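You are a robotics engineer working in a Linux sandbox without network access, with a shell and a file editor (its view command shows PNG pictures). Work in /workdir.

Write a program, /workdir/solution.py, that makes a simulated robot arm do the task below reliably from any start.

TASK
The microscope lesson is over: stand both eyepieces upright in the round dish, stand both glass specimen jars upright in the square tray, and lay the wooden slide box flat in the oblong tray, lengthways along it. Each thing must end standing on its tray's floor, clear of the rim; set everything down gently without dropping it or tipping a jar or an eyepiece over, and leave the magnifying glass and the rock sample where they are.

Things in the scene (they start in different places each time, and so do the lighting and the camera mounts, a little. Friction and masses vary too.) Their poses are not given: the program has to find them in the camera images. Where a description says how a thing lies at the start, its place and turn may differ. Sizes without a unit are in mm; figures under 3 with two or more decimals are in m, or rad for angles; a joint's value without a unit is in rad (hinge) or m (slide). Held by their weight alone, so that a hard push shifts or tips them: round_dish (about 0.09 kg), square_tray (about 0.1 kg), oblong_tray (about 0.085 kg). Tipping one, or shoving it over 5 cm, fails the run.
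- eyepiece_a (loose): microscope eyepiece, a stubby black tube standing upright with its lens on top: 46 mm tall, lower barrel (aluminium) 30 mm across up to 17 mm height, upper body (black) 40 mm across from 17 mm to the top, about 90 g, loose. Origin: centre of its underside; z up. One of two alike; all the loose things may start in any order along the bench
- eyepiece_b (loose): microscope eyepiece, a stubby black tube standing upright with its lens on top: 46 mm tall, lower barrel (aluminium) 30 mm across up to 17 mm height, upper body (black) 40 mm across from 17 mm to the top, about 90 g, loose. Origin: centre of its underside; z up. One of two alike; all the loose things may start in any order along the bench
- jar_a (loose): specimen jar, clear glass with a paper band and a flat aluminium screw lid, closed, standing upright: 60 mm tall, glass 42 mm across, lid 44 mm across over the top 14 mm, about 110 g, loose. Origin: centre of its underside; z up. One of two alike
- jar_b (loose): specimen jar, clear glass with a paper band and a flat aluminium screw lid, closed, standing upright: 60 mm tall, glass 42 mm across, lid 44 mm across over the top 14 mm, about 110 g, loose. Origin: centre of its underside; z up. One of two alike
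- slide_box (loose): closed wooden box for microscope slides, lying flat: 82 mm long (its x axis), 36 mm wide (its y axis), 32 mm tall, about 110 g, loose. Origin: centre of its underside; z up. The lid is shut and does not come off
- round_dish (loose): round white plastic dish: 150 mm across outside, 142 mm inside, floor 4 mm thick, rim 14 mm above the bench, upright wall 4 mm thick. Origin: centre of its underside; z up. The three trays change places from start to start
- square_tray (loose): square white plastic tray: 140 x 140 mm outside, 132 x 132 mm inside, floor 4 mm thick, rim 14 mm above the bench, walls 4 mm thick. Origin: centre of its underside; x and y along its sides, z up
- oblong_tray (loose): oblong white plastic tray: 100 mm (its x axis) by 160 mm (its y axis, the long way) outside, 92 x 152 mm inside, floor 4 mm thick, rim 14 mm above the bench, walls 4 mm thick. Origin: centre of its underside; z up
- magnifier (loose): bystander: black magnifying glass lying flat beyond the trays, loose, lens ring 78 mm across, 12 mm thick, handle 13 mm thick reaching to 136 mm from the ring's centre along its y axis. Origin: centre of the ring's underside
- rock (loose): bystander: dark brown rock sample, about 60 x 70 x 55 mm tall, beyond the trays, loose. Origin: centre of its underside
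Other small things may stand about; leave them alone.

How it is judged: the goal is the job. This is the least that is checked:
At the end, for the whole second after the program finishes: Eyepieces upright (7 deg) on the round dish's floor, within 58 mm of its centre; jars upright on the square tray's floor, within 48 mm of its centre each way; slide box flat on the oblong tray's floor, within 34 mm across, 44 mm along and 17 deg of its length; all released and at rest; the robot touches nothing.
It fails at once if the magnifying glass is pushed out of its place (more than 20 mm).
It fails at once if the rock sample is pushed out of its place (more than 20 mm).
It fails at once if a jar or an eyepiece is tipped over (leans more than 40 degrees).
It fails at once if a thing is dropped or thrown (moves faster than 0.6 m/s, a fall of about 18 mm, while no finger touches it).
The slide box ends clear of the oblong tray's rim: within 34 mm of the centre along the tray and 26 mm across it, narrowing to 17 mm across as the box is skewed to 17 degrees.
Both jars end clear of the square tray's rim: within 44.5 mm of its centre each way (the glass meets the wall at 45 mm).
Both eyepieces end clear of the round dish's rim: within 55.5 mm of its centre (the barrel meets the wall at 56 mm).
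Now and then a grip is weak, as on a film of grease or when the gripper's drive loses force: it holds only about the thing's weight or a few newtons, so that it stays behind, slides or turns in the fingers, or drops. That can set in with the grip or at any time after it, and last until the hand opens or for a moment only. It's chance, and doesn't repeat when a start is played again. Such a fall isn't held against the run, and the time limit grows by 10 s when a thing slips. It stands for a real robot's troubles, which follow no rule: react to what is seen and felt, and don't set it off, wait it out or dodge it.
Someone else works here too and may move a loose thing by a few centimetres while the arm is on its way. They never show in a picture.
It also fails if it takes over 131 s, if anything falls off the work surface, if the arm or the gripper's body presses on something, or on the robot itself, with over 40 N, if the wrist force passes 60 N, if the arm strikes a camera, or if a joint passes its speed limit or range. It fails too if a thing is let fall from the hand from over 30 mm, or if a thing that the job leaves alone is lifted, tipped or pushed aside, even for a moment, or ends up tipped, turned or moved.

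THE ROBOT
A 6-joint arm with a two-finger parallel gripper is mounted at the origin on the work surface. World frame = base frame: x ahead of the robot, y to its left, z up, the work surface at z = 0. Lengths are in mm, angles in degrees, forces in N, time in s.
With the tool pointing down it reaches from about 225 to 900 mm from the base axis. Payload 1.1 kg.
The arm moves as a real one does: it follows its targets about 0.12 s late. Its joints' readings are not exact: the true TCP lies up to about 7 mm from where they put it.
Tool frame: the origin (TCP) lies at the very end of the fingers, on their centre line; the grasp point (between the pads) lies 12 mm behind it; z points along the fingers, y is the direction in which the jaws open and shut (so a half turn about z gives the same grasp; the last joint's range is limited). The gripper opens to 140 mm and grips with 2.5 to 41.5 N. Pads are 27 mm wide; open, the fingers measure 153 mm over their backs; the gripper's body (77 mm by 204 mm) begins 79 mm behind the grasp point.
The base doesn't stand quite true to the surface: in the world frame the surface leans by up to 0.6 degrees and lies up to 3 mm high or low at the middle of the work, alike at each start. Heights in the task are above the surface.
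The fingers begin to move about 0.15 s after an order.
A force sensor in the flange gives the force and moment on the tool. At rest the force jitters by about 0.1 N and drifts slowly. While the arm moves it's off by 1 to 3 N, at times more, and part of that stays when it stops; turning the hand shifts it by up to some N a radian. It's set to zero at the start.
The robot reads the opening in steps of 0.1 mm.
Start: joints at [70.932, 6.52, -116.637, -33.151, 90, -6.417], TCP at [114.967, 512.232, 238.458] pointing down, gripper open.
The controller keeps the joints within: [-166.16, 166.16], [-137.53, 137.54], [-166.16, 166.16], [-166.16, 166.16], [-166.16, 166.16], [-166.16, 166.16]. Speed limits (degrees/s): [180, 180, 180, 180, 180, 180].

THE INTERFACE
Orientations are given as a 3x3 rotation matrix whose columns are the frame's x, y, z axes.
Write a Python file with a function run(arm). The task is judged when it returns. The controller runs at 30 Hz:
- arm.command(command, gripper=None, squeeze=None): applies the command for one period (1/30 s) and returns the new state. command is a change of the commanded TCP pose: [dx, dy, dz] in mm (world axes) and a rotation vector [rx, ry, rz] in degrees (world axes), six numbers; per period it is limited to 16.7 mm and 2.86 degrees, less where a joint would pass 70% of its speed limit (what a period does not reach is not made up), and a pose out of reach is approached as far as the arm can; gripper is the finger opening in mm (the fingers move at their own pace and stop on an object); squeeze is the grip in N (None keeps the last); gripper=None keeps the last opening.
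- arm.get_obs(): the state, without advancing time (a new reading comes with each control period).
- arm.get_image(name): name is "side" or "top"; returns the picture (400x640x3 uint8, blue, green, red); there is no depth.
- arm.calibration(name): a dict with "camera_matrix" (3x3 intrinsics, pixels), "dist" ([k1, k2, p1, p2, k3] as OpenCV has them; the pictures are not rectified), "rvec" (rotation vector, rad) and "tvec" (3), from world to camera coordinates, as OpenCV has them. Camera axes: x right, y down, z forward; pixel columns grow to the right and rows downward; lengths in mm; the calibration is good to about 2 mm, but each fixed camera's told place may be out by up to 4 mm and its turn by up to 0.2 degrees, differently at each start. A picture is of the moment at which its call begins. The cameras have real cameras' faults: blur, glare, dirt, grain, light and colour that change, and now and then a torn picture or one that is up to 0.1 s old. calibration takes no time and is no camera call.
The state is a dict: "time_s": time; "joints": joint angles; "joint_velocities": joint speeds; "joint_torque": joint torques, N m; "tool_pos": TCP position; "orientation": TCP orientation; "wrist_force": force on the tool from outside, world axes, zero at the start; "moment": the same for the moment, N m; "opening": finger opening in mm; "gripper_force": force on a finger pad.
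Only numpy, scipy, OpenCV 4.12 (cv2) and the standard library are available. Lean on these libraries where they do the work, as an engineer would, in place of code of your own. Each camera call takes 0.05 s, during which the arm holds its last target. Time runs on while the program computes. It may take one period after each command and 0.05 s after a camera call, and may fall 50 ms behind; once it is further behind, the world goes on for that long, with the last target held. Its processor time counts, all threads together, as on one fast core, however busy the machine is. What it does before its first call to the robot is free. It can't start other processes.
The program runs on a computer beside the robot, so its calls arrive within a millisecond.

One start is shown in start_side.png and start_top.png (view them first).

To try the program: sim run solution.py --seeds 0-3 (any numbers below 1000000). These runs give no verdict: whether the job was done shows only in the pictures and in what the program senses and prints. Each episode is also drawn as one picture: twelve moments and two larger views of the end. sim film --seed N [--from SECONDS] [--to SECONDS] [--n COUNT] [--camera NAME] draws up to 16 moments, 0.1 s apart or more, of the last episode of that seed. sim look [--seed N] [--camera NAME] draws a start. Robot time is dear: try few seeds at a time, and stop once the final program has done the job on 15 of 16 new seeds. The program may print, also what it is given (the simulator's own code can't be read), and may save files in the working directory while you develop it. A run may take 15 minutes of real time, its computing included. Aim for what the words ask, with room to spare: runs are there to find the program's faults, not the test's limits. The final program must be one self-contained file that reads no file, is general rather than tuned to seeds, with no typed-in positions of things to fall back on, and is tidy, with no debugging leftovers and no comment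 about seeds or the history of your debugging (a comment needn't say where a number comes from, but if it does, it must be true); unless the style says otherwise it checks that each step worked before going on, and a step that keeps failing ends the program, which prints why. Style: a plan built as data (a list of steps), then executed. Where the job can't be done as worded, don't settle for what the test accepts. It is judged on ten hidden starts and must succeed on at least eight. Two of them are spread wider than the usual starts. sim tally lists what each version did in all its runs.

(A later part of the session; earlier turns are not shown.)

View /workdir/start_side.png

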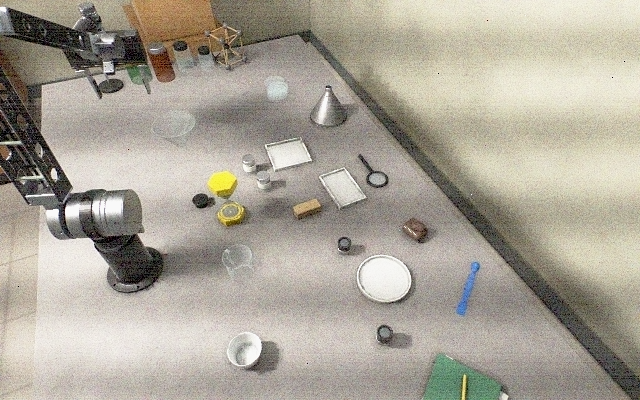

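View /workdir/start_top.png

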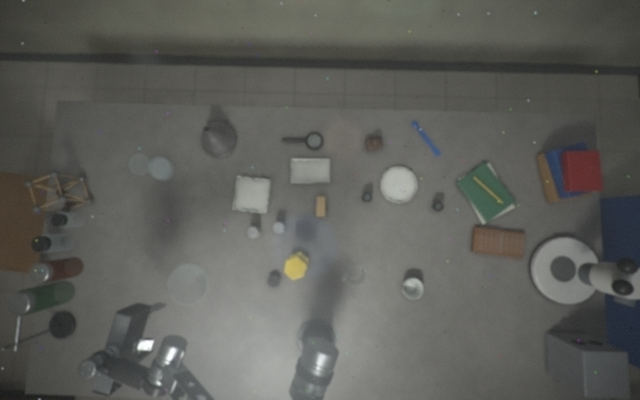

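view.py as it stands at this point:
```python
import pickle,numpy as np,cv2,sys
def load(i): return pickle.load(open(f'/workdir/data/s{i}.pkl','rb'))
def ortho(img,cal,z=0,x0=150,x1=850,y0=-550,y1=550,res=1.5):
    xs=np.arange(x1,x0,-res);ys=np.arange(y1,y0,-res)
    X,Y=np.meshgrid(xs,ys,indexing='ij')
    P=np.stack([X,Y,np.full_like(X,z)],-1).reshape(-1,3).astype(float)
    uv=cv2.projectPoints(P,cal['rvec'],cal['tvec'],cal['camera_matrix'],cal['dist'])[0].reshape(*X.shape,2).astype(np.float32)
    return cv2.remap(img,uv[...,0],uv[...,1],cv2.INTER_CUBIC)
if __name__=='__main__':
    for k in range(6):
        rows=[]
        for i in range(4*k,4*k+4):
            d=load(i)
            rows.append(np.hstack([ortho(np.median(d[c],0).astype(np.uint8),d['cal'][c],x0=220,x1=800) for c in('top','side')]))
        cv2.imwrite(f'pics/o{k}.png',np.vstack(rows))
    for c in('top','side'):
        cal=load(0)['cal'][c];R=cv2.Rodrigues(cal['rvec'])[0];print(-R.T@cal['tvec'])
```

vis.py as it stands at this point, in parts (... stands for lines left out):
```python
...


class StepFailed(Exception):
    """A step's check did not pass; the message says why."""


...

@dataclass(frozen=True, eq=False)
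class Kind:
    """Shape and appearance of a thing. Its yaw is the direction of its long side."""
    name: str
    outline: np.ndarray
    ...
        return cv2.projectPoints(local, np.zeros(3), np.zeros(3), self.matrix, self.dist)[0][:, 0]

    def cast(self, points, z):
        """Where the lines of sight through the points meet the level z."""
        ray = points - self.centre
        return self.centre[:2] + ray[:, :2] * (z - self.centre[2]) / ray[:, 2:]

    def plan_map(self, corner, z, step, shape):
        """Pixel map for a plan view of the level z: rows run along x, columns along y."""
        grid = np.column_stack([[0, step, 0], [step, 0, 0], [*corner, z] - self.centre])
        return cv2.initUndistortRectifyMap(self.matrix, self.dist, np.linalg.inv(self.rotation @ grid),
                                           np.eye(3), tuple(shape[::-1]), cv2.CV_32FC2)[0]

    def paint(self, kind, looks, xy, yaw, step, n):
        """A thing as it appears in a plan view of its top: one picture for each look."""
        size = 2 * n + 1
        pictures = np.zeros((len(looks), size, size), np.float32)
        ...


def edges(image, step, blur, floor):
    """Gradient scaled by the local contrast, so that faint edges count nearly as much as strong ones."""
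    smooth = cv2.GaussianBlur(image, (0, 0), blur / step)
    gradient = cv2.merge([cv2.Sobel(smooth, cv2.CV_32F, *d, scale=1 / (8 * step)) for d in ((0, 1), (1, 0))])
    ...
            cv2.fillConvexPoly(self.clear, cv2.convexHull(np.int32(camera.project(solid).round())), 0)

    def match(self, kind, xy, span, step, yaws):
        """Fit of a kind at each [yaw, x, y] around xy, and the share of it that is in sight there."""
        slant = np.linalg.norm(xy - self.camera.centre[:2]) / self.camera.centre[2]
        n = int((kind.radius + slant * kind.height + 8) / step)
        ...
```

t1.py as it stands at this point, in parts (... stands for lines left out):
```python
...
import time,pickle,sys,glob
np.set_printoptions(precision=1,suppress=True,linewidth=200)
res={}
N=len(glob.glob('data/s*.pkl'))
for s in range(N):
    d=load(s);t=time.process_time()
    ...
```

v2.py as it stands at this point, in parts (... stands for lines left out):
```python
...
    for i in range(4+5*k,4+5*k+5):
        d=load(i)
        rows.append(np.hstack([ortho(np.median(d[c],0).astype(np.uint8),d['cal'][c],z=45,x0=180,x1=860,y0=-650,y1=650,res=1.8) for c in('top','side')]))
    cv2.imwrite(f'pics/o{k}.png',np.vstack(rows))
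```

```bash
cd /workdir; cat > solution.py <<'E'
"""Tidy the microscope bench: eyepieces into the dish, jars into the square tray, slide box into the oblong tray.

Things are found by matching painted models of them against the edges in both cameras' pictures.
The job is then laid out as a list of steps, each of which checks its own result.
Lengths are in mm and angles in degrees. A hand pose is [x, y, height of the TCP above the bench, yaw],
where yaw is the direction of the tool's x axis, square to the jaws' travel.
"""
from dataclasses import dataclass
from itertools import product
from typing import Callable

import cv2
import numpy as np
from scipy import ndimage, optimize, spatial
from scipy.spatial.transform import Rotation

cv2.setNumThreads(1)

RATE = 30                   # control periods per second
HOVER = 90                  # height at which the fingertips pass over every thing of the job
CLEARANCE = 25              # room wanted between the hand and whatever it passes
SQUEEZE = 20                # N
TRAY_FLOOR = 4
FREE_SPEED, CARRY_SPEED, TURN_SPEED = 380, 200, 70
MAX_TRIES = 4               # for each thing


class StepFailed(Exception):
    """A step's check did not pass; the message says why."""


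# ------------------------------------------------------------------ geometry

def disc(diameter, corners=32):
    angle = np.linspace(0, 2 * np.pi, corners, endpoint=False)
    return diameter / 2 * np.stack([np.cos(angle), np.sin(angle)], 1)


def rect(length, width, centre=(0, 0)):
    return np.array([[1, 1], [-1, 1], [-1, -1], [1, -1]]) * [length / 2, width / 2] + centre


def turn(points, yaw):
    c, s = np.cos(np.radians(yaw)), np.sin(np.radians(yaw))
    return np.asarray(points, float) @ np.array([[c, s], [-s, c]])


def at_level(points, z):
    return np.column_stack([points, np.full(len(points), z)])


def prism(outline, bottom, top):
    return np.vstack([at_level(outline, bottom), at_level(outline, top)])


def resample(corners, spacing):
    """Points along a polyline, at most the spacing apart."""
    pieces = [np.linspace(a, b, int(distance(a, b) / spacing) + 1, endpoint=False)
              for a, b in zip(corners, corners[1:])]
    return np.vstack([*pieces, corners[-1]])


def distance(a, b):
    return np.linalg.norm(np.subtract(a, b), axis=-1)


def wrap(angle, period):
    return (angle + period / 2) % period - period / 2


def bench_z(xy):
    """Height of the bench in the frame of the base, which does not stand quite true to it."""
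    return 0.9 + 0.008 * (xy[0] - 430) - 0.001 * xy[1]


# ---------------------------------------------------------------- the things

@dataclass(frozen=True, eq=False)
class Kind:
    """Shape and appearance of a thing. Its yaw is the direction of its long side."""
    name: str
    outline: np.ndarray
    height: float
    period: float           # turn after which it looks the same, 0 if round
    solids: tuple           # (outline, bottom, top), painted in this order
    looks: dict             # by picture layer: the solids' shades against the bench, as the light may fall
    sure: float = 0.55      # a fit this good leaves no doubt
    count: int = 1

    @property
    def radius(self):
        return np.linalg.norm(self.outline, axis=1).max()

    @property
    def width(self):
        return np.ptp(self.outline[:, 1])


def tray_kind(name, outline, period):
    return Kind(name, outline, 14, period, ((outline, 0, 14), (outline, 14, 14)),
                {"light": ((-0.1, 1), (0.8, 1))}, sure=0.45)


DISH = tray_kind("round dish", disc(150), 0)
SQUARE = tray_kind("square tray", rect(140, 140), 90)
OBLONG = tray_kind("oblong tray", rect(160, 100), 180)
EYEPIECE = Kind("eyepiece", disc(40), 46, 0, ((disc(30), 0, 17), (disc(40), 17, 46), (disc(25), 46, 46)),
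                {"light": ((-0.5, -1, -0.3), (0, -1, -0.3))}, count=2)
JAR = Kind("jar", disc(44), 60, 0,
           ((disc(42), 17, 36), (disc(40), 39, 46), (disc(44), 46, 60), (disc(43), 60, 60)),
           {"light": ((0, 0, 0, 1), (0.3, -0.7, -0.5, 1), (1, 0.3, -0.7, 0.2), (0.9, -0.6, -0.7, 0),
                      (0.4, -0.9, -0.6, 0), (0.6, 0, -0.7, -0.6))}, sure=0.7, count=2)
BOX = Kind("slide box", rect(82, 36), 32, 180, ((rect(82, 36), 0, 32), (rect(82, 36), 32, 32)),
           {"wood": ((1, 1), (0.5, 1), (1, 0.4)), "light": ((-0.5, 1), (0.7, 1), (-1, 0.1))})
MAGNIFIER = Kind("magnifier", disc(78), 13, 0, ((disc(78), 3, 10), (disc(56), 6, 6)), {"light": ((-1, 0),)})
ROCK = Kind("rock", disc(96), 55, 0, ((disc(66), 5, 35),), {"light": ((-1,),), "wood": ((1,),)})
TRAYS = (DISH, SQUARE, OBLONG)


@dataclass(frozen=True)
class Handling:
    """How a kind of thing is held and where it belongs."""
    tray: Kind
    grip_height: float      # of the fingertips above its underside
    slots: np.ndarray       # places to choose from, in the tray's frame
    allowed: np.ndarray     # outline, in the tray's frame, within which it stands well clear of the rim


HANDLING = {
    EYEPIECE: Handling(DISH, 20, disc(64, 12), disc(100)),
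    JAR: Handling(SQUARE, 33, rect(46, 46), rect(78, 78)),
    BOX: Handling(OBLONG, 11, np.zeros((1, 2)), rect(48, 30)),
}


@dataclass(eq=False)
class Thing:
    kind: Kind
    xy: np.ndarray
    yaw: float = 0.0
    score: float = 0.0      # how well it fitted the pictures
    base: float = 0.0       # height of its underside above the bench

    @property
    def footprint(self):
        return turn(self.kind.outline, self.yaw) + self.xy

    def local(self, xy):
        return turn(xy - self.xy, -self.yaw)

    def gap_to(self, xy):
        """Distance of a point from the footprint, negative inside it."""
        return -cv2.pointPolygonTest(np.float32(self.footprint), tuple(map(float, xy)), True)


# -------------------------------------------------------------------- vision

class Camera:
    def __init__(self, name, calibration, weight):
        self.name, self.weight = name, weight
        self.matrix = np.array(calibration["camera_matrix"], float)
        self.dist = np.array(calibration["dist"], float)
        self.rotation = Rotation.from_rotvec(np.array(calibration["rvec"], float).ravel()).as_matrix()
        self.centre = -self.rotation.T @ np.ravel(calibration["tvec"])

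    def project(self, points):
        local = (points - self.centre) @ self.rotation.T
        return np.float32(cv2.projectPoints(local, np.zeros(3), np.zeros(3), self.matrix, self.dist)[0][:, 0])

    def cast(self, points, z):
        """Where the lines of sight through the points meet the level z."""
        ray = points - self.centre
        return self.centre[:2] + ray[:, :2] * (z - self.centre[2]) / ray[:, 2:]

    def plan_map(self, corner, z, step, shape):
        """Pixel map for a plan view of the level z: rows run along x, columns along y."""
        grid = np.column_stack([[0, step, 0], [step, 0, 0], [*corner, z] - self.centre])
        return cv2.initUndistortRectifyMap(self.matrix, self.dist, np.linalg.inv(self.rotation @ grid),
                                           np.eye(3), tuple(shape[::-1]), cv2.CV_32FC2)[0]

    def clear_of(self, solids):
        """A picture that is 0 where the convex solids are seen and 1 elsewhere."""
        clear = np.ones((400, 640), np.float32)
        for solid in solids:
            hull = cv2.convexHull(np.int32(self.project(solid).round()))
            cv2.fillConvexPoly(clear, hull, 0)
            cv2.polylines(clear, [hull], True, 0, 2)
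        return clear

    def share_in_sight(self, thing, solids):
        pixels = self.project(prism(thing.footprint, thing.kind.height / 2, thing.kind.height))
        return cv2.remap(self.clear_of(solids), pixels[None], None, cv2.INTER_NEAREST).mean()

    def paint(self, kind, looks, xy, yaw, step, n):
        """A thing as it appears in a plan view of its top: one picture for each look."""
        size = 2 * n + 1
        pictures = np.zeros((len(looks), size, size), np.float32)
        for (outline, bottom, top), shades in zip(kind.solids, np.float32(looks).T):
            seen = (self.cast(prism(turn(outline, yaw) + xy, bottom, top), kind.height) - xy) / step + n
            mask = np.zeros((4 * size, 4 * size), np.uint8)
            cv2.fillConvexPoly(mask, cv2.convexHull(np.int32((4 * seen[:, ::-1] + 1.5) * 16)), 255, shift=4)
            cover = cv2.resize(mask, (size, size), interpolation=cv2.INTER_AREA) / np.float32(255)
            pictures += cover * (shades[:, None, None] - pictures)
        return pictures


def edges(image, step, blur, floor):
    """Gradient scaled by the local contrast, so that faint edges count nearly as much as strong ones."""
    smooth = cv2.GaussianBlur(image, (0, 0), blur / step)
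    gx, gy = (cv2.Sobel(smooth, cv2.CV_32F, *order, scale=1 / (8 * step)) for order in ((0, 1), (1, 0)))
    contrast = np.sqrt(cv2.GaussianBlur(gx * gx + gy * gy, (0, 0), 5 / step) + floor ** 2)
    return cv2.merge([gx / contrast, gy / contrast])


class View:
    """One camera's picture, with the parts that the given solids hide left out."""

    def __init__(self, camera, picture, hiding):
        self.camera, self.hiding = camera, hiding
        self.clear = camera.clear_of(hiding)
        blue, green, red = (c / np.median(c[::4, ::4]) for c in cv2.split(np.float32(picture) + 10))
        light = blue + green + red
        spread = np.maximum.reduce([blue, green, red]) - np.minimum.reduce([blue, green, red])
        self.layers = {"light": np.log(light), "wood": red - blue, "colour": 3 * spread / light}

    def match(self, kind, xy, base, span, step, yaws):
        """Fit of a kind at each [yaw, x, y] around xy, and the share of it that is in sight there."""
        slant = distance(xy, self.camera.centre[:2]) / self.camera.centre[2]
        n = int((kind.radius + slant * kind.height + 8) / step)
        half = np.round(np.broadcast_to(span, 2) / step).astype(int) + n
        grid = self.camera.plan_map(xy - half * step, bench_z(xy) + base + kind.height, step, 2 * half + 1)
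        clear = cv2.remap(self.clear, grid, None, cv2.INTER_LINEAR)
        blur = max(1.5, 0.7 * step)
        fits = np.zeros((len(yaws), *(2 * (half - n) + 1)), np.float32)
        shares = np.zeros_like(fits)
        for layer, looks in kind.looks.items():
            plan = cv2.remap(self.layers[layer], grid, None, cv2.INTER_CUBIC, borderMode=cv2.BORDER_REPLICATE)
            found = edges(plan, step, blur, 0.004) * clear[..., None]
            for fit, share, yaw in zip(fits, shares, yaws):
                models = [edges(p, step, blur + 1, 0.03) for p in self.camera.paint(kind, looks, xy, yaw, step, n)]
                sizes = np.array([np.linalg.norm(model) for model in models])
                scales = 1 / (np.maximum(sizes, 0.5 * sizes[0]) * sizes[0])
                fit += np.max([k * cv2.matchTemplate(found, m, cv2.TM_CCORR) for k, m in zip(scales, models)], 0)
                share += cv2.matchTemplate(clear, np.square(models[0] / sizes[0]).sum(2), cv2.TM_CCORR)
        scale = self.camera.weight / len(kind.looks)
        return scale * fits, scale * shares


def best_fits(views, guess, span, step, yaws, count=1):
    """The poses around a guess that fit best in all the views together, best first."""
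    fits, shares = zip(*(view.match(guess.kind, guess.xy, guess.base, span, step, yaws) for view in views))
    score = sum(fits) / np.maximum(sum(shares), 0.8 * max(view.camera.weight for view in views))
    offsets = np.moveaxis(np.indices(score.shape[1:]), 0, -1) - np.array(score.shape[1:]) // 2
    places = guess.xy + step * offsets
    found = []
    for _ in range(count):
        k, i, j = np.unravel_index(np.argmax(score), score.shape)
        found.append(Thing(guess.kind, places[i, j], yaws[k], score[k, i, j], guess.base))
        score[:, distance(places, places[i, j]) < 30] = -1
    return found


def refine(views, guess, span=6):
    kind = guess.kind
    yaws = guess.yaw + np.arange(-8, 9, 2) if kind.period else [0]
    return best_fits(views, guess, span, 2 if kind in TRAYS else 1.5 if kind.period else 1, yaws)[0]


def search(views, kind, centre, span, tile, free, base=0.0):
    """Refined fits of a kind within a span of a centre, at places that are free, best first."""
    step = 6 if kind in TRAYS else 4 if kind.radius > 30 else 3
    tiles = np.ceil(2 * np.divide(span, tile)).astype(int)
    half = np.divide(span, tiles)
    rough = []
    for index in np.ndindex(*tiles):
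        guess = Thing(kind, centre - np.asarray(span) + half * (2 * np.array(index) + 1), base=base)
        rough += best_fits(views, guess, half + step, step, np.arange(0, kind.period or 1, 12), 3)
    rough = sorted((t for t in rough if free(t.xy)), key=lambda t: -t.score)[:kind.count ** 2 + 1]
    return sorted((refine(views, t) for t in rough), key=lambda t: -t.score)


def align_cameras(views, things):
    """Shift and turn the two cameras, as little as will do, so that they agree on where the things are."""
    cameras = [view.camera for view in views]
    levels = np.array([[t.kind.height + bench_z(t.xy)] for t in things])
    rays = [np.hstack([[refine([view], t, 16).xy for t in things], levels]) - view.camera.centre for view in views]
    fit_error, mount_error = 1.5, np.tile(np.repeat([2.5, 0.12], 3), 2)

    def residuals(change):
        places = []
        for camera, ray, (shift, tilt) in zip(cameras, rays, change.reshape(2, 2, 3)):
            ray, centre = Rotation.from_rotvec(tilt, degrees=True).apply(ray), camera.centre + shift
            places.append(centre[:2] + ray[:, :2] * (levels - centre[2]) / ray[:, 2:])
        return np.r_[(places[0] - places[1]).ravel() / fit_error, change / mount_error]

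    change = optimize.least_squares(residuals, np.zeros(12), loss="soft_l1", f_scale=1.5).x
    for camera, (shift, tilt) in zip(cameras, change.reshape(2, 2, 3)):
        camera.centre = camera.centre + shift
        camera.rotation = camera.rotation @ Rotation.from_rotvec(tilt, degrees=True).as_matrix().T


def find_clutter(views):
    """Points [x, y, top] of tall coloured objects: places that look coloured from both cameras."""
    corner, step, shape = np.array([150, -650]), 8, (90, 163)
    top = np.zeros(shape)
    for z in range(80, 221, 10):
        coloured = [cv2.remap(cv2.blur(view.layers["colour"], (3, 3)), view.camera.plan_map(corner, z, step, shape),
                              None, cv2.INTER_LINEAR) > 0.2 for view in views]
        top[ndimage.binary_opening(np.all(coloured, 0), np.ones((4, 4)))] = z
    return np.column_stack([corner + step * np.argwhere(top), top[top > 0]])


class Scene:
    """What is known about the bench."""

    def __init__(self, views):
        self.things = []
        self.clutter = find_clutter(views)
        for kind in TRAYS:
            self.find(views, kind, (250, 850), (600, 1200), 0.3)
        align_cameras(views, self.things)
        self.things = [refine(views, refine(views, tray)) for tray in self.things]
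        self.find(views, MAGNIFIER, (550, 900), (600, 1200), 0.3)
        self.find(views, BOX, (260, 720), (460, 400), 0.5)
        self.find(views, ROCK, (600, 920), (400, 600), 0.0)
        self.find(views, EYEPIECE, (260, 720), (230, 150), 0.45)
        self.find(views, JAR, (260, 720), (230, 150), 0.4)

    def find(self, views, kind, x_range, tile, least_score):
        """Add the things of a kind, looked for right across the bench."""
        def free(xy):
            return (all(t.gap_to(xy) > (15 if t.kind in TRAYS else 35) for t in self.things)
                    and np.all(distance(self.clutter[:, :2], xy) > 15))

        centre, span = np.array([np.mean(x_range), 0]), (np.ptp(x_range) / 2, 600)
        for fit in search(views, kind, centre, span, tile, free):
            if fit.score >= least_score and free(fit.xy) and len(self.all(kind)) < kind.count:
                self.things.append(fit)
        if len(self.all(kind)) < kind.count:
            raise StepFailed(f"only {len(self.all(kind))} of {kind.count} {kind.name} found")

    def all(self, *kinds):
        return [t for t in self.things if t.kind in kinds]

    def tray_for(self, thing):
        return self.all(HANDLING[thing.kind].tray)[0]

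    def tray_under(self, xy):
        return next((tray for tray in self.all(*TRAYS) if tray.gap_to(xy) < 0), None)

    def put(self, thing, xy, yaw):
        """Note a new pose. A tray takes along what stands in it."""
        if thing.kind in TRAYS:
            for inside in self.all(*HANDLING):
                if self.tray_under(inside.xy) is thing:
                    inside.xy = inside.xy + xy - thing.xy
        else:
            thing.base = TRAY_FLOOR if self.tray_under(xy) else 0
        thing.xy, thing.yaw = np.array(xy), yaw

    def track(self, views, thing, span=70, trusting=False):
        """Follow a thing that may have been moved. Tells whether it was seen."""
        if max(view.camera.share_in_sight(thing, view.hiding) for view in views) < 0.5:
            return False
        fit = stayed = refine(views, thing, 8)
        if stayed.score < thing.kind.sure or distance(stayed.xy, thing.xy) > 6:
            rivals = [t for t in self.things if t is not thing and (t.kind in TRAYS) == (thing.kind in TRAYS)]
            fits = search(views, thing.kind, thing.xy, (span, span), 2 * span,
                          lambda xy: all(t.gap_to(xy) > 12 for t in rivals), thing.base)
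            fit = max([stayed, *fits], key=lambda t: t.score)
        moved = distance(fit.xy, thing.xy) > 6 or abs(wrap(fit.yaw - thing.yaw, thing.kind.period or 360)) > 6
        if fit.score < thing.kind.sure * (1 if moved and not trusting else 0.65):
            return False
        if moved or trusting:
            self.put(thing, fit.xy, fit.yaw)
        thing.score = fit.score
        return True

    def slot_for(self, thing):
        """The place in a thing's tray that leaves most room for its twin."""
        tray = self.tray_for(thing)
        slots = turn(HANDLING[thing.kind].slots, tray.yaw) + tray.xy
        return max(slots, key=lambda xy: sum(distance(xy, t.xy) for t in self.all(thing.kind) if t is not thing))

    def is_home(self, thing):
        tray = self.tray_for(thing)
        allowed = np.float32(HANDLING[thing.kind].allowed)
        inside = cv2.pointPolygonTest(allowed, tuple(map(float, tray.local(thing.xy))), False) > 0
        return inside and (not thing.kind.period or abs(wrap(thing.yaw - tray.yaw, 180)) < 10)

    def obstacles(self, without=None):
        """Points [x, y, top] that cover everything standing on the bench."""
        points = [self.clutter]
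        for thing in self.things:
            if thing is not without:
                ring = resample(np.vstack([thing.footprint, thing.footprint[0]]), 10)
                if thing.kind not in TRAYS:
                    ring = np.vstack([ring, (ring[::3] + thing.xy) / 2, thing.xy])
                points.append(at_level(ring, thing.base + thing.kind.height))
        return np.vstack(points)


# ----------------------------------------------------------- the robot's shape

UPPER_ARM, FOREARM, WRIST_LINK, WRIST_OFFSET, WRIST_HEIGHT, SHOULDER_HEIGHT = 436, 380, 154, 59, 240, 253


def base_angle(xy):
    """The first joint's angle with the tool pointing down at xy."""
    return np.degrees(np.arctan2(xy[1], xy[0]) - np.arcsin(WRIST_OFFSET / np.hypot(*xy[:2])))


def reachable(pose):
    return 290 < np.hypot(*pose[:2]) < 860 and abs(pose[3] - base_angle(pose)) < 140


def robot_solids(pose, opening, load=None):
    """Convex solids that cover the robot, and what it carries, for telling what the cameras cannot see."""
    xy, z, yaw = pose[:2], pose[2], pose[3]
    hand = [(rect(28, 9, (0, side * (opening / 2 + 4))), 0, 95) for side in (-1, 1)]
    hand += [(rect(44, 204), 95, 188), (rect(44, 34, (-42, 0)), 100, 140), (disc(50, 8), 188, 280)]
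    if load:
        hand.append((load.outline, -HANDLING[load].grip_height, load.height - HANDLING[load].grip_height))
    solids = [prism(turn(outline, yaw) + xy, z + bottom, z + top) for outline, bottom, top in hand]

    heading = base_angle(xy)
    reach = turn(xy, -heading)[0]
    shoulder, wrist = np.array([0, SHOULDER_HEIGHT]), np.array([reach - WRIST_LINK, z + WRIST_HEIGHT])
    span = distance(wrist, shoulder)
    bend = np.degrees(np.arccos((UPPER_ARM ** 2 + span ** 2 - FOREARM ** 2) / (2 * UPPER_ARM * span)))
    elbow = shoulder + turn((wrist - shoulder) * UPPER_ARM / span, bend)
    links = [(shoulder, elbow, 50, -110, 110), (elbow, wrist, 38, -35, 35), (wrist, wrist, 32, -52, 85),
             (wrist, wrist + [WRIST_LINK, 0], 25, 34, 84)]
    for start, end, radius, right, left in links:
        profile = np.vstack([disc(2 * radius, 8) + start, disc(2 * radius, 8) + end])
        along, up, across = prism(profile, right, left).T
        solids.append(np.column_stack([turn(np.column_stack([along, across]), heading), up]))
    return solids


def clearance(poses, opening, obstacles, load=None):
    """For each pose, the least level distance from the hand and its load to an obstacle high enough to meet."""
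    poses = np.atleast_2d(poses)
    # Each part: centre along the tool's x, half sizes along its x and y, rounding, underside above the TCP.
    parts = [(0, 14, opening / 2 + 8, 0, 0), (0, 39, 102, 0, 91), (-42, 24, 18, 0, 91)]
    if load:
        # A load that has slid to the fingertips hangs its whole height below them.
        parts.append((0, *load.outline.max(0), 0, -load.height) if load.period else
                     (0, 0, 0, load.radius, -load.height))
    tops = 1.1 * obstacles[:, 2] + 4
    near = tops > poses[:, 2].min() + min(part[-1] for part in parts)
    dx, dy = (obstacles[near, :2] - poses[:, None, :2]).transpose(2, 0, 1)
    cos, sin = np.cos(np.radians(poses[:, 3:])), np.sin(np.radians(poses[:, 3:]))
    along, across = dx * cos + dy * sin, np.abs(dy * cos - dx * sin)
    room = np.full(len(poses), 100.0)
    for centre, half_along, half_across, rounding, underside in parts:
        a, b = np.abs(along - centre) - half_along, across - half_across
        gap = np.hypot(np.maximum(a, 0), np.maximum(b, 0)) + np.minimum(np.maximum(a, b), 0) - rounding
        room = np.minimum(room, gap.min(1, where=tops[near] > poses[:, 2:3] + underside, initial=100))
    return room


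# -------------------------------------------------------------------- motion

class Robot:
    """The arm, its gripper and its cameras. Keeps track of the commanded pose."""

    def __init__(self, arm):
        self.arm = arm
        self.cameras = [Camera("side", arm.calibration("side"), 1.2), Camera("top", arm.calibration("top"), 0.8)]
        self.state = arm.get_obs()
        self.pose = self.measured_pose()
        self.home = self.pose.copy()

    @property
    def opening(self):
        return self.state["opening"]

    def measured_pose(self):
        x, y, z = self.state["tool_pos"]
        axis, heading = self.state["orientation"][:, 0], self.state["joints"][0]
        yaw = heading + wrap(np.degrees(np.arctan2(axis[1], axis[0])) - heading, 360)
        return np.array([x, y, z - bench_z((x, y)), yaw])

    def step(self, change=(0, 0, 0, 0), **gripper):
        target = self.pose + change
        rise = change[2] + bench_z(target) - bench_z(self.pose)
        self.state = self.arm.command([change[0], change[1], rise, 0, 0, change[3]], **gripper)
        self.pose = target

    def wait(self, seconds, watch=None, **gripper):
        """Hold still. Returns the mean upward force on the hand."""
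        forces = []
        for _ in range(round(seconds * RATE)):
            self.step(**gripper)
            forces.append(self.state["wrist_force"][2])
            if watch:
                watch()
        return np.mean(forces)

    def move(self, waypoints, speed, watch=None):
        """Pass smoothly through the waypoints and come to rest at the last."""
        for _ in range(2):
            changes = []
            for leg in np.diff([self.pose, *waypoints], axis=0):
                seconds = max(np.hypot(*leg[:2]) / speed, abs(leg[2]) / min(speed, 250), abs(leg[3]) / TURN_SPEED)
                periods = int(np.ceil(seconds * RATE - 1e-6))
                changes += [leg / max(periods, 1)] * periods
            window = np.hanning(14 if speed > 100 else 7)[1:-1]
            if changes:
                for change in np.transpose([np.convolve(c, window / window.sum()) for c in np.transpose(changes)]):
                    self.step(change)
                    if watch:
                        watch()
            self.wait(0.23, watch)
            if distance(self.measured_pose(), self.pose) < 2.5:
                return
            self.wait(0.3, watch)
            self.pose, waypoints = self.measured_pose(), waypoints[-1:]
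        raise StepFailed(f"the arm does not reach {np.round(waypoints[-1])}")

    def rise(self, height, speed=200, watch=None):
        self.move([[*self.pose[:2], max(height, self.pose[2]), self.pose[3]]], speed, watch)

    def lower(self, stages, force_limit, watch=None):
        """Go down through the (height, speed) stages. On meeting resistance stop there and return True."""
        rest, speed = self.wait(0.13, watch), 0.0
        for _ in range(15 * RATE):
            ahead = [(height, limit) for height, limit in stages if self.pose[2] > height + 1e-6]
            if not ahead:
                break
            limits = [limit for _, limit in ahead] + [0]
            braking = [np.sqrt(after ** 2 + 500 * (self.pose[2] - height))
                       for (height, _), after in zip(ahead, limits[1:])]
            speed = min(speed + 15, limits[0], *braking)
            self.step((0, 0, -min(speed / RATE, self.pose[2] - stages[-1][0]), 0))
            if watch:
                watch()
            if self.touches(rest + force_limit + speed / 20):
                return True
        for _ in range(5):
            self.step()
            if self.touches(rest + force_limit):
                return True
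        return False

    def touches(self, force):
        """If the hand is pushed up with more than this force, ease off to the height where it happened."""
        if self.state["wrist_force"][2] <= force:
            return False
        overshoot = self.measured_pose()[2] - self.pose[2]
        self.step((0, 0, overshoot + 1.0, 0))
        self.step((0, 0, -0.9, 0))
        self.wait(0.2)
        return True

    def set_jaws(self, opening, speed=200, squeeze=SQUEEZE):
        """Run the jaws to an opening, or until they stop on something."""
        periods = int(abs(opening - self.opening) / speed * RATE) + 1
        for target in np.linspace(self.opening, opening, periods + 1)[1:]:
            self.step(gripper=target, squeeze=squeeze)
        self.wait(0.2)
        for _ in range(RATE):
            before = self.opening
            self.step()
            if abs(self.opening - before) < 0.25:
                break

    def look(self, load=None, least_frames=3):
        """A view from each camera, averaged over as many frames as its grain calls for."""
        hiding = robot_solids(self.pose, self.opening, load)
        views = []
        for camera in self.cameras:
            frames = [self.arm.get_image(camera.name) for _ in range(least_frames)]
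            grain = cv2.absdiff(frames[-1], frames[-2]).mean()
            frames += [self.arm.get_image(camera.name) for _ in range(min(int(grain / 2), 7))]
            middle = np.sum(frames, 0, dtype=np.float32) - np.max(frames, 0) - np.min(frames, 0)
            views.append(View(camera, middle / (len(frames) - 2), hiding))
        return views


# --------------------------------------------------------------------- steps

class Workcell:
    """The steps of the job. Each raises StepFailed unless it has worked."""

    def __init__(self, robot):
        self.robot = robot
        self.scene = Scene(robot.look(least_frames=6))
        self.held = None

    @property
    def load(self):
        return self.held.kind if self.held else None

    def say(self, text):
        print(f"{self.robot.state['time_s']:6.1f} s  {text}")

    def check_hold(self):
        if self.held and self.robot.opening < self.load.width - 5:
            raise StepFailed(f"the {self.load.name} slipped from the fingers")

    def travel(self, goal, opening=None):
        """Go to a pose by the route that best trades length and height against room to spare."""
        robot, start = self.robot, self.robot.pose
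        obstacles = self.scene.obstacles(self.held)
        widest = max(robot.opening, opening or 0)
        known_ground = spatial.Delaunay([start[:2], *(t.xy for t in self.scene.all(*HANDLING, *TRAYS))])
        sideways = turn(goal[:2] - start[:2], 90) / max(distance(goal[:2], start[:2]), 1)
        low = max(start[2], goal[2])
        routes = []
        for level in sorted({low, max(low, 100), max(low, 135), max(low, 210), max(low, 260)}):
            for share, swerve in [(0.5, 0), *product((0.2, 0.5, 0.8), (-130, -80, -40, 40, 80, 130))]:
                via = start + share * (goal - start) + [*(swerve * sideways), 0, 0]
                if swerve == 0 or (level < 200 and known_ground.find_simplex(via[:2]) >= 0):
                    route = np.array([start, start, via, goal, goal])
                    route[1:4, 2] = level
                    length = distance(route[1:, :3], route[:-1, :3]).sum()
                    routes.append((length + (4 * (level - low) if self.held else 0), route))
        best_cost, best_route = np.inf, None
        for effort, route in sorted(routes, key=lambda item: item[0]):
            if effort < best_cost:
                room = clearance(resample(route, 12), widest, obstacles, self.load)
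                cost = effort + np.square(np.maximum(CLEARANCE + 10 - room, 0)).sum() / 2
                if cost < best_cost:
                    best_cost, best_route = cost, route
        if opening:
            robot.step(gripper=opening)
        if self.held and best_route[1, 2] > low:
            robot.move(best_route[1:2], CARRY_SPEED, self.check_hold)
            robot.move(best_route[2:4], CARRY_SPEED, self.check_hold)
            best_route = best_route[3:]
        robot.move(best_route[1:], CARRY_SPEED if self.held else FREE_SPEED, self.check_hold)

    def hand_pose(self, thing, xy, height, along, gaps):
        """Pose and opening with most room for gripping or releasing a thing at xy that lies along a direction."""
        yaws = along + np.array([-360, -180, 0, 180, 360]) if thing.kind.period else np.arange(-180, 180, 10)
        poses = np.array([pose for yaw in yaws if reachable(pose := [*xy, height, yaw])], float)
        if not len(poses):
            raise StepFailed(f"{np.round(xy)} is out of reach")
        obstacles = self.scene.obstacles(thing)
        effort = 0.03 * np.abs(poses[:, 3] - self.robot.pose[3])
        options = []
        for gap in gaps:
            opening = thing.kind.width + 2 * gap
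            room = clearance(poses, opening, obstacles)
            merit = np.minimum(room, gap) + 0.5 * np.minimum(room, CLEARANCE + 10) - effort
            options.append((merit.max(), poses[merit.argmax()], opening, room[merit.argmax()]))
        _, pose, opening, room = max(options, key=lambda option: option[0])
        if room < 3:
            raise StepFailed(f"no room for the hand around the {thing.kind.name}")
        return pose, opening

    def grasp_pose(self, thing):
        height = thing.base + HANDLING[thing.kind].grip_height
        return self.hand_pose(thing, thing.xy, height, thing.yaw, (10, 14, 18, 22))

    def release_pose(self, thing):
        height = TRAY_FLOOR + HANDLING[thing.kind].grip_height
        return self.hand_pose(thing, self.scene.slot_for(thing), height, self.scene.tray_for(thing).yaw, (7, 11))

    def viewpoint(self, thing, pose, opening, cameras):
        """The pose nearest to the given one from which the robot leaves a thing in sight of the cameras."""
        shifts = [np.zeros(2), *(s for size in (40, 80, 130, 200, 280) for s in disc(2 * size, 8))]
        poses = [pose + [*shift, rise, 0] for shift in shifts for rise in (0, 50, 120)]
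        obstacles = self.scene.obstacles()
        for option in sorted(filter(reachable, poses), key=lambda p: distance(p, pose)):
            over_known_ground = option[2] > 200 or option[0] > min(pose[0], 350) - 1
            if over_known_ground and clearance(option, opening, obstacles)[0] > 10:
                solids = robot_solids(option, opening)
                if all(camera.share_in_sight(thing, solids) > 0.85 for camera in cameras):
                    return option
        return self.robot.home

    def look_around(self, target, span=70, trusting=False):
        """Bring the poses of a target and its neighbours up to date. Tells whether the target was seen."""
        views = self.robot.look(self.load)
        target_seen = False
        for thing in self.scene.all(*TRAYS, *HANDLING):
            if thing is not self.held and thing.gap_to(target.xy) < 130:
                before = thing.xy
                if thing is target:
                    target_seen = self.scene.track(views, thing, span, trusting)
                else:
                    self.scene.track(views, thing)
                if distance(thing.xy, before) > 6:
                    self.say(f"the {thing.kind.name} has moved by {np.round(thing.xy - before)}")
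        return target_seen

    def relocate(self, thing):
        """Stand back so that both cameras can see a thing, and find it again."""
        pose = np.array([*self.robot.pose[:2], HOVER, self.robot.pose[3]])
        surroundings = Thing(DISH, thing.xy)
        self.travel(self.viewpoint(surroundings, pose, self.robot.opening, self.robot.cameras))
        if not self.look_around(thing, 110, trusting=True):
            raise StepFailed(f"the {thing.kind.name} is not to be seen standing near {np.round(thing.xy)}")

    def approach(self, thing):
        """Bring the open hand over a thing, checking at the last moment that it is still there."""
        robot = self.robot
        for _ in range(4):
            pose, opening = self.grasp_pose(thing)
            pose[2] = HOVER
            self.travel(self.viewpoint(thing, pose, opening, robot.cameras[:1]), opening)
            expected = thing.xy
            if not self.look_around(thing):
                self.relocate(thing)
            elif distance(thing.xy, expected) > 6:
                continue
            if distance(thing.xy, expected) <= 6:
                return
        raise StepFailed(f"the {thing.kind.name} does not stay in one place")

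    def grip(self, thing):
        robot, width = self.robot, thing.kind.width
        pose, opening = self.grasp_pose(thing)
        above = np.array([*pose[:2], HOVER, pose[3]])
        if distance(above, robot.pose) > 1:
            self.travel(above, opening)
        if abs(robot.opening - opening) > 2:
            robot.set_jaws(opening)
        top = thing.base + thing.kind.height
        if robot.lower([(top + 5, 120), (top - 5, 20), (pose[2], 50)], 3):
            raise StepFailed(f"the fingers met something on their way down to the {thing.kind.name}")
        robot.set_jaws(width - 8, speed=55)
        robot.wait(0.1, gripper=0)
        if abs(robot.opening - width) > 3:
            raise StepFailed(f"the jaws shut to {robot.opening:.1f} mm, not on the {thing.kind.name}")
        self.held = thing

    def lift(self, thing):
        """Lift just so far that the thing clears the rims, even if it has slid down to the fingertips."""
        self.robot.rise(thing.kind.height + 20, 80, self.check_hold)

    def carry(self, thing):
        """Bring the thing over its slot, checking on arrival that the tray is still there."""
        tray = self.scene.tray_for(thing)
        for _ in range(3):
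            pose, _ = self.release_pose(thing)
            pose[2] = thing.kind.height + 20
            self.travel(pose)
            if not self.look_around(tray):
                raise StepFailed(f"the {tray.kind.name} is not to be seen")
            if distance(self.scene.slot_for(thing), pose[:2]) < 5:
                return
        raise StepFailed(f"the {tray.kind.name} does not stay in one place")

    def set_down(self, thing):
        robot = self.robot
        floor = TRAY_FLOOR + HANDLING[thing.kind].grip_height
        landed = robot.lower([(floor + 7, 30), (floor - 7, 9)], 2, self.check_hold)
        self.say(f"landed {landed} at {robot.pose[2] - floor:.1f}")
        if landed and robot.pose[2] > floor + 6:
            # It hangs low or askew: let it slide back between slack fingers until it stands flat.
            robot.wait(0.3, squeeze=2.5)
            robot.lower([(floor + 2, 12)], 8)

    def release(self, thing):
        robot = self.robot
        _, opening = self.release_pose(thing)
        robot.set_jaws(opening, speed=80)
        if robot.opening < opening - 3:
            raise StepFailed("the jaws do not open")
        self.let_go()
        robot.rise(HOVER)

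    def let_go(self):
        thing, self.held = self.held, None
        self.scene.put(thing, self.robot.pose[:2], self.robot.pose[3] if thing.kind.period else 0)

    def recover(self, thing):
        """After a failed step: end up with an empty hand, clear of everything, and find the thing again."""
        robot = self.robot
        robot.wait(0.3)
        if self.held and robot.opening > thing.kind.width - 5:
            robot.lower([(HANDLING[thing.kind].grip_height - 5, 15)], 2)
        if self.held:
            self.let_go()
        if robot.opening > thing.kind.width / 2:
            robot.set_jaws(max(robot.opening + 2, thing.kind.width + 20), speed=80)
        robot.rise(HOVER)
        self.relocate(thing)

    def inspect(self):
        """Withdraw and look at the whole bench. Returns the things that are not where they belong."""
        self.travel(self.robot.home)
        views = self.robot.look(least_frames=5)
        for thing in self.scene.all(*TRAYS) + self.scene.all(*HANDLING):
            expected = thing.xy
            seen = self.scene.track(views, thing, trusting=thing.kind in TRAYS)
            if thing.kind in HANDLING:
                fit = refine(views, thing, 8)
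                offset = np.round(self.scene.tray_for(thing).local(fit.xy))
                self.say(f"{thing.kind.name}: {seen} {offset} from its tray's centre, {fit.score:.2f} {np.round(fit.xy - expected)}")
        return [thing for thing in self.scene.all(*HANDLING) if not self.scene.is_home(thing)]


# ------------------------------------------------------------------ the plan

@dataclass(frozen=True)
class Step:
    action: Callable
    thing: Thing


TRANSFER = (Workcell.approach, Workcell.grip, Workcell.lift, Workcell.carry, Workcell.set_down, Workcell.release)


def build_plan(things):
    """One transfer for each thing, working along the bench from the side where the arm starts."""
    return [Step(action, thing) for thing in sorted(things, key=lambda t: -t.xy[1]) for action in TRANSFER]


def execute(cell, plan):
    """Run the steps in order. After a failed one, recover and begin that thing's transfer again."""
    failures = dict.fromkeys((step.thing for step in plan), 0)
    index = 0
    while index < len(plan):
        step = plan[index]
        try:
            step.action(cell, step.thing)
            cell.say(f"{step.action.__name__} {np.round(cell.robot.pose)} {cell.robot.opening} {step.thing.score:.2f}")
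            index += 1
        except StepFailed as why:
            cell.say(f"{step.action.__name__} failed: {why}")
            failures[step.thing] += 1
            cell.recover(step.thing)
            if failures[step.thing] >= MAX_TRIES:
                raise StepFailed(f"{MAX_TRIES} tries at the {step.thing.kind.name} failed, the last as {why}")
            index = next(i for i, other in enumerate(plan) if other.thing is step.thing)


def run(arm):
    try:
        cell = Workcell(Robot(arm))
        astray = cell.scene.all(*HANDLING)
        for _ in range(3):
            execute(cell, build_plan(astray))
            astray = cell.inspect()
            if not astray:
                cell.say("done: everything is in its tray")
                return
        raise StepFailed("still out of place: " + ", ".join(thing.kind.name for thing in astray))
    except StepFailed as why:
        print(f"stopped: {why}")
E
cat > t4.py <<'E'
from solution import *
from view import load, ortho
import time,glob,pickle,sys
from multiprocessing import Pool
N=len(glob.glob('data/s*.pkl'))
def one(s):
    d=load(s);t=time.process_time()
    hid=robot_solids(np.array([115,512,238,77.]),140)
    V=[View(Camera(c,d['cal'][c],w),np.mean(d[c][:6],0),hid) for c,w in(('side',1.2),('top',.8))]
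    try: sc=Scene(V)
    except StepFailed as e: return f'{s} FAIL {e}',None
    t=time.process_time()-t
    im=ortho(np.mean(d['top'],0).astype(np.uint8),d['cal']['top'],z=35,x0=200,x1=900,y0=-600,y1=600,res=3)
    im=cv2.normalize(im,None,0,255,cv2.NORM_MINMAX)
    px=lambda p:np.int32(np.c_[(600-p[:,1])/3,(900-p[:,0])/3].round())
    for th in sc.things: cv2.polylines(im,[px(th.footprint)],True,(255,0,0) if th.kind is JAR else (0,0,255))
    for p in px(sc.clutter): im[min(p[1],im.shape[0]-1),np.clip(p[0],0,399)]=(255,0,255)
    cv2.putText(im,str(s),(0,12),0,.5,(0,0,255))
    c=sc.clutter
    return f'{s} {t:.1f}s '+' '.join('%.2f'%x.score for x in sc.things)+f' jars {[x.xy.round().tolist() for x in sc.all(JAR)]} clutter {len(c)} '+(f'{c.min(0)} {c.max(0)}' if len(c) else ''),im
R=Pool(4).map(one,range(N))
for r in R: print(r[0])
I=[r[1] for r in R if r[1] is not None];I+=[I[0]*0]*(-len(I)%35)
for k in range(len(I)//35): cv2.imwrite(f'pics/o{k}.png',np.vstack([np.hstack(I[35*k+i:35*k+i+5]) for i in range(0,35,5)]))
E
OMP_NUM_THREADS=1 OPENBLAS_NUM_THREADS=1 python3 t4.py
```

```text
0 3.6s 0.83 0.82 0.81 0.86 0.93 0.62 0.84 0.81 0.91 0.91 jars [[485.0, 437.0], [425.0, 27.0]] clutter 209 [ 262. -650.   80.] [646. 134. 200.]
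1 4.4s 0.84 0.84 0.81 0.85 0.90 0.64 0.72 0.72 0.98 0.95 jars [[355.0, -314.0], [460.0, 430.0]] clutter 205 [ 262. -650.   80.] [646. 134. 200.]
2 3.3s 0.82 0.78 0.81 0.84 0.94 0.63 0.80 0.78 0.92 0.89 jars [[427.0, -232.0], [454.0, -102.0]] clutter 214 [ 270. -650.   80.] [654. 126. 210.]
3 4.1s 0.80 0.79 0.82 0.74 0.95 0.61 0.82 0.75 1.02 0.94 jars [[410.0, 191.0], [498.0, -125.0]] clutter 217 [ 262. -650.   80.] [646. 126. 210.]
4 3.6s 0.86 0.86 0.87 0.90 0.84 0.64 0.77 0.74 0.96 0.96 jars [[405.0, -287.0], [472.0, -239.0]] clutter 225 [ 254. -650.   80.] [646. 134. 220.]
5 3.4s 0.79 0.82 0.84 0.86 0.79 0.63 0.76 0.72 0.91 0.87 jars [[521.0, -421.0], [482.0, 232.0]] clutter 174 [ 270. -650.   80.] [630. 126. 200.]
6 3.9s 0.74 0.78 0.79 0.86 0.91 0.67 0.76 0.73 0.90 0.83 jars [[438.0, -105.0], [468.0, 208.0]] clutter 220 [ 262. -650.   80.] [654. 126. 210.]
7 3.6s 0.77 0.80 0.69 0.83 0.90 0.65 0.80 0.80 1.00 0.98 jars [[472.0, 70.0], [476.0, -77.0]] clutter 180 [ 254. -650.   80.] [622. 126. 220.]
8 3.6s 0.84 0.87 0.90 0.88 0.89 0.63 0.78 0.75 1.01 1.00 jars [[411.0, 150.0], [544.0, -154.0]] clutter 195 [ 254. -650.   80.] [638. 126. 210.]
9 3.7s 0.85 0.84 0.84 0.86 0.90 0.62 0.83 0.73 0.93 0.76 jars [[449.0, -241.0], [341.0, 281.0]] clutter 197 [ 262. -650.   80.] [638. 134. 200.]
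10 3.8s 0.87 0.90 0.86 0.90 0.94 0.63 0.78 0.75 1.05 0.97 jars [[452.0, -55.0], [510.0, -351.0]] clutter 213 [ 262. -650.   80.] [654. 126. 220.]
11 3.4s 0.77 0.82 0.75 0.80 0.75 0.57 0.75 0.60 0.88 0.77 jars [[418.0, -103.0], [393.0, 184.0]] clutter 0 
12 3.3s 0.86 0.81 0.83 0.85 0.85 0.64 0.74 0.68 1.04 0.93 jars [[530.0, -133.0], [389.0, 476.0]] clutter 113 [262.  38.  80.] [334. 134. 210.]
13 3.5s 0.84 0.86 0.85 0.85 0.94 0.60 0.77 0.77 1.00 0.92 jars [[551.0, -152.0], [357.0, 239.0]] clutter 178 [ 262. -650.   80.] [638. 126. 200.]
14 3.5s 0.80 0.81 0.79 0.84 0.74 0.60 0.75 0.74 0.89 0.69 jars [[401.0, 170.0], [366.0, -422.0]] clutter 115 [262.  38.  80.] [342. 134. 220.]
15 3.5s 0.88 0.85 0.86 0.86 0.88 0.73 0.81 0.74 1.05 1.01 jars [[483.0, -96.0], [390.0, 202.0]] clutter 193 [ 262. -650.   80.] [622. 134. 210.]
16 3.8s 0.88 0.86 0.84 0.87 0.92 0.62 0.86 0.76 1.00 0.93 jars [[397.0, 209.0], [403.0, -169.0]] clutter 163 [ 254. -650.   80.] [646. 126. 210.]
17 3.5s 0.79 0.83 0.79 0.87 0.84 0.60 0.84 0.78 0.96 0.95 jars [[480.0, -169.0], [444.0, 300.0]] clutter 204 [ 262. -650.   80.] [646. 134. 200.]
18 4.7s 0.81 0.79 0.83 0.87 0.87 0.64 0.76 0.73 0.75 0.71 jars [[443.0, -380.0], [417.0, 444.0]] clutter 205 [ 262. -650.   80.] [646. 126. 210.]
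19 3.9s 0.89 0.87 0.88 0.87 0.85 0.65 0.80 0.72 1.04 0.99 jars [[547.0, -136.0], [324.0, 288.0]] clutter 122 [262.  38. 100.] [342. 134. 210.]
20 3.5s 0.89 0.94 0.89 0.87 0.89 0.63 0.77 0.73 1.00 0.84 jars [[436.0, -218.0], [457.0, 306.0]] clutter 203 [ 254. -650.   80.] [646. 126. 210.]
21 FAIL only 0 of 1 oblong tray found
22 3.9s 0.82 0.77 0.81 0.78 0.94 0.59 0.77 0.74 0.99 0.93 jars [[468.0, -10.0], [490.0, -190.0]] clutter 190 [ 262. -650.   80.] [638. 126. 210.]
23 3.7s 0.80 0.83 0.80 0.86 0.86 0.72 0.73 0.72 1.05 0.99 jars [[488.0, 67.0], [513.0, -49.0]] clutter 114 [254.  38.  90.] [334. 126. 210.]
24 3.8s 0.85 0.83 0.82 0.87 0.85 0.51 0.75 0.70 0.97 0.95 jars [[371.0, -461.0], [496.0, -80.0]] clutter 201 [ 262. -650.   80.] [646. 134. 190.]
25 3.6s 0.71 0.83 0.77 0.85 0.89 0.57 0.80 0.74 1.03 1.02 jars [[499.0, 28.0], [431.0, 96.0]] clutter 158 [ 262. -650.   90.] [598. 126. 210.]
26 3.4s 0.83 0.82 0.78 0.88 0.89 0.66 0.74 0.71 0.93 0.81 jars [[536.0, -202.0], [385.0, 281.0]] clutter 206 [ 262. -650.   80.] [646. 126. 210.]
27 3.6s 0.78 0.79 0.87 0.84 0.87 0.65 0.77 0.76 0.99 0.99 jars [[454.0, 96.0], [375.0, -281.0]] clutter 203 [ 262. -650.   80.] [630. 126. 220.]
28 4.5s 0.88 0.82 0.84 0.79 0.80 0.47 0.80 0.78 0.96 0.95 jars [[430.0, -18.0], [352.0, -250.0]] clutter 145 [ 262. -642.   80.] [630. 134. 200.]
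29 3.5s 0.90 0.91 0.89 0.88 0.85 0.57 0.80 0.78 1.05 1.03 jars [[412.0, -277.0], [386.0, -176.0]] clutter 128 [254.  30.  80.] [342. 134. 210.]
30 3.6s 0.79 0.81 0.83 0.87 0.82 0.55 0.74 0.69 1.04 0.94 jars [[437.0, -64.0], [379.0, -425.0]] clutter 203 [ 262. -650.   80.] [630. 134. 210.]
31 4.0s 0.75 0.76 0.89 0.86 0.81 0.65 0.71 0.70 0.88 0.84 jars [[391.0, 355.0], [476.0, -217.0]] clutter 98 [262.  38. 100.] [326. 126. 190.]
32 3.5s 0.82 0.85 0.81 0.89 0.90 0.60 0.84 0.82 0.94 0.84 jars [[440.0, 48.0], [526.0, -110.0]] clutter 198 [ 262. -650.   80.] [638. 134. 200.]
33 3.6s 0.77 0.80 0.80 0.85 0.84 0.56 0.73 0.69 0.96 0.94 jars [[504.0, -468.0], [521.0, 99.0]] clutter 98 [262.  46. 100.] [326. 134. 200.]
34 3.4s 0.84 0.85 0.84 0.83 0.87 0.58 0.73 0.72 1.04 1.01 jars [[400.0, -149.0], [438.0, -334.0]] clutter 121 [262.  30.  90.] [342. 126. 210.]
35 4.1s 0.84 0.89 0.82 0.86 0.77 0.63 0.71 0.66 1.03 0.99 jars [[380.0, -216.0], [484.0, -326.0]] clutter 228 [ 254. -650.   80.] [638. 134. 220.]
36 3.6s 0.78 0.81 0.80 0.81 0.90 0.54 0.77 0.74 1.06 0.98 jars [[412.0, 143.0], [392.0, -218.0]] clutter 113 [254.  38.  80.] [334. 126. 220.]
37 3.5s 0.79 0.83 0.81 0.85 0.91 0.64 0.82 0.77 0.95 0.92 jars [[454.0, -225.0], [422.0, 103.0]] clutter 177 [ 270. -650.   80.] [646. 126. 210.]
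38 3.8s 0.75 0.79 0.75 0.83 0.89 0.53 0.77 0.72 1.07 0.93 jars [[395.0, 459.0], [422.0, -275.0]] clutter 103 [ 534. -650.   80.] [ 646. -586.  200.]
39 4.1s 0.85 0.88 0.89 0.87 0.92 0.55 0.75 0.68 1.04 0.95 jars [[550.0, 438.0], [415.0, 240.0]] clutter 166 [ 262. -650.  100.] [614. 126. 210.]
40 4.4s 0.87 0.82 0.85 0.85 0.92 0.59 0.78 0.73 1.06 1.00 jars [[387.0, 211.0], [382.0, -254.0]] clutter 114 [262.  38.  80.] [342. 134. 200.]
41 4.5s 0.79 0.83 0.81 0.89 0.86 0.57 0.78 0.77 1.00 0.97 jars [[462.0, -315.0], [432.0, 175.0]] clutter 200 [ 270. -650.   80.] [654. 126. 210.]
42 3.9s 0.78 0.84 0.81 0.88 0.88 0.68 0.79 0.77 0.96 0.90 jars [[448.0, -370.0], [485.0, 306.0]] clutter 214 [ 262. -650.   80.] [646. 134. 210.]
43 FAIL only 0 of 1 oblong tray found
44 3.9s 0.85 0.83 0.83 0.86 0.88 0.62 0.79 0.75 0.98 0.97 jars [[466.0, 51.0], [540.0, -455.0]] clutter 207 [ 262. -650.   80.] [646. 126. 210.]
45 4.7s 0.83 0.79 0.79 0.80 0.76 0.51 0.78 0.76 1.01 0.89 jars [[360.0, 328.0], [416.0, -378.0]] clutter 199 [ 262. -650.   80.] [646. 126. 200.]
46 4.6s 0.83 0.85 0.82 0.86 0.84 0.66 0.72 0.71 0.84 0.77 jars [[358.0, -317.0], [518.0, -75.0]] clutter 206 [ 262. -650.   80.] [654. 126. 210.]
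47 3.6s 0.83 0.77 0.79 0.79 0.96 0.58 0.77 0.76 1.00 0.90 jars [[444.0, 150.0], [519.0, -327.0]] clutter 212 [ 262. -650.   80.] [646. 134. 200.]
48 3.8s 0.84 0.87 0.83 0.75 0.84 0.60 0.77 0.74 0.95 0.95 jars [[406.0, 338.0], [499.0, -236.0]] clutter 217 [ 262. -650.   80.] [654. 126. 210.]
49 3.6s 0.72 0.55 0.42 0.77 0.89 0.63 0.75 0.69 0.96 0.82 jars [[359.0, -254.0], [344.0, 419.0]] clutter 217 [ 262. -650.   80.] [646. 126. 210.]
50 3.4s 0.88 0.86 0.86 0.87 0.81 0.60 0.80 0.79 1.06 0.97 jars [[439.0, -17.0], [329.0, 298.0]] clutter 228 [ 254. -650.   80.] [646. 126. 210.]
51 3.4s 0.71 0.76 0.76 0.87 0.89 0.64 0.81 0.79 0.93 0.89 jars [[403.0, 265.0], [509.0, -452.0]] clutter 195 [ 262. -650.   80.] [638. 134. 200.]
52 3.8s 0.84 0.88 0.85 0.83 0.88 0.65 0.79 0.78 1.04 0.97 jars [[467.0, 336.0], [458.0, -39.0]] clutter 197 [ 262. -650.   80.] [654. 126. 220.]
53 3.5s 0.85 0.92 0.86 0.85 0.90 0.62 0.81 0.69 1.06 0.95 jars [[532.0, 149.0], [443.0, -340.0]] clutter 125 [262.  30.  80.] [342. 126. 220.]
54 3.5s 0.85 0.84 0.87 0.89 0.95 0.60 0.78 0.75 0.87 0.75 jars [[355.0, -359.0], [505.0, 285.0]] clutter 189 [ 262. -650.   80.] [646. 118. 200.]
55 3.5s 0.89 0.87 0.85 0.87 0.95 0.61 0.76 0.73 0.91 0.85 jars [[506.0, -348.0], [454.0, 478.0]] clutter 218 [ 262. -650.   80.] [654. 126. 210.]
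56 3.8s 0.83 0.84 0.83 0.85 0.87 0.68 0.83 0.83 0.87 0.86 jars [[473.0, 231.0], [503.0, -21.0]] clutter 207 [ 262. -650.   80.] [646. 126. 220.]
57 3.8s 0.78 0.81 0.78 0.87 0.91 0.69 0.77 0.71 0.94 0.90 jars [[424.0, 228.0], [475.0, 40.0]] clutter 194 [ 262. -650.   80.] [646. 126. 200.]
58 3.4s 0.89 0.78 0.84 0.90 0.76 0.59 0.80 0.75 0.97 0.87 jars [[398.0, -282.0], [456.0, 118.0]] clutter 178 [ 262. -650.   80.] [622. 126. 200.]
59 3.5s 0.83 0.81 0.72 0.75 0.89 0.53 0.80 0.70 0.92 0.82 jars [[446.0, -241.0], [431.0, 407.0]] clutter 137 [ 262. -650.   80.] [590. 126. 210.]
60 3.5s 0.87 0.82 0.85 0.87 0.94 0.63 0.82 0.82 1.05 1.04 jars [[550.0, 273.0], [461.0, 294.0]] clutter 120 [262.  30.  80.] [334. 134. 210.]
61 3.6s 0.69 0.77 0.75 0.85 0.92 0.70 0.70 0.70 0.93 0.87 jars [[525.0, 313.0], [508.0, 129.0]] clutter 205 [ 262. -650.   80.] [646. 126. 210.]
62 3.4s 0.84 0.80 0.75 0.85 0.78 0.56 0.77 0.76 0.91 0.88 jars [[471.0, 483.0], [361.0, -228.0]] clutter 136 [262.  30.  80.] [350. 134. 220.]
63 3.9s 0.74 0.76 0.73 0.71 0.88 0.54 0.75 0.74 0.93 0.84 jars [[547.0, -401.0], [501.0, 418.0]] clutter 216 [ 262. -650.   80.] [646. 118. 220.]
```

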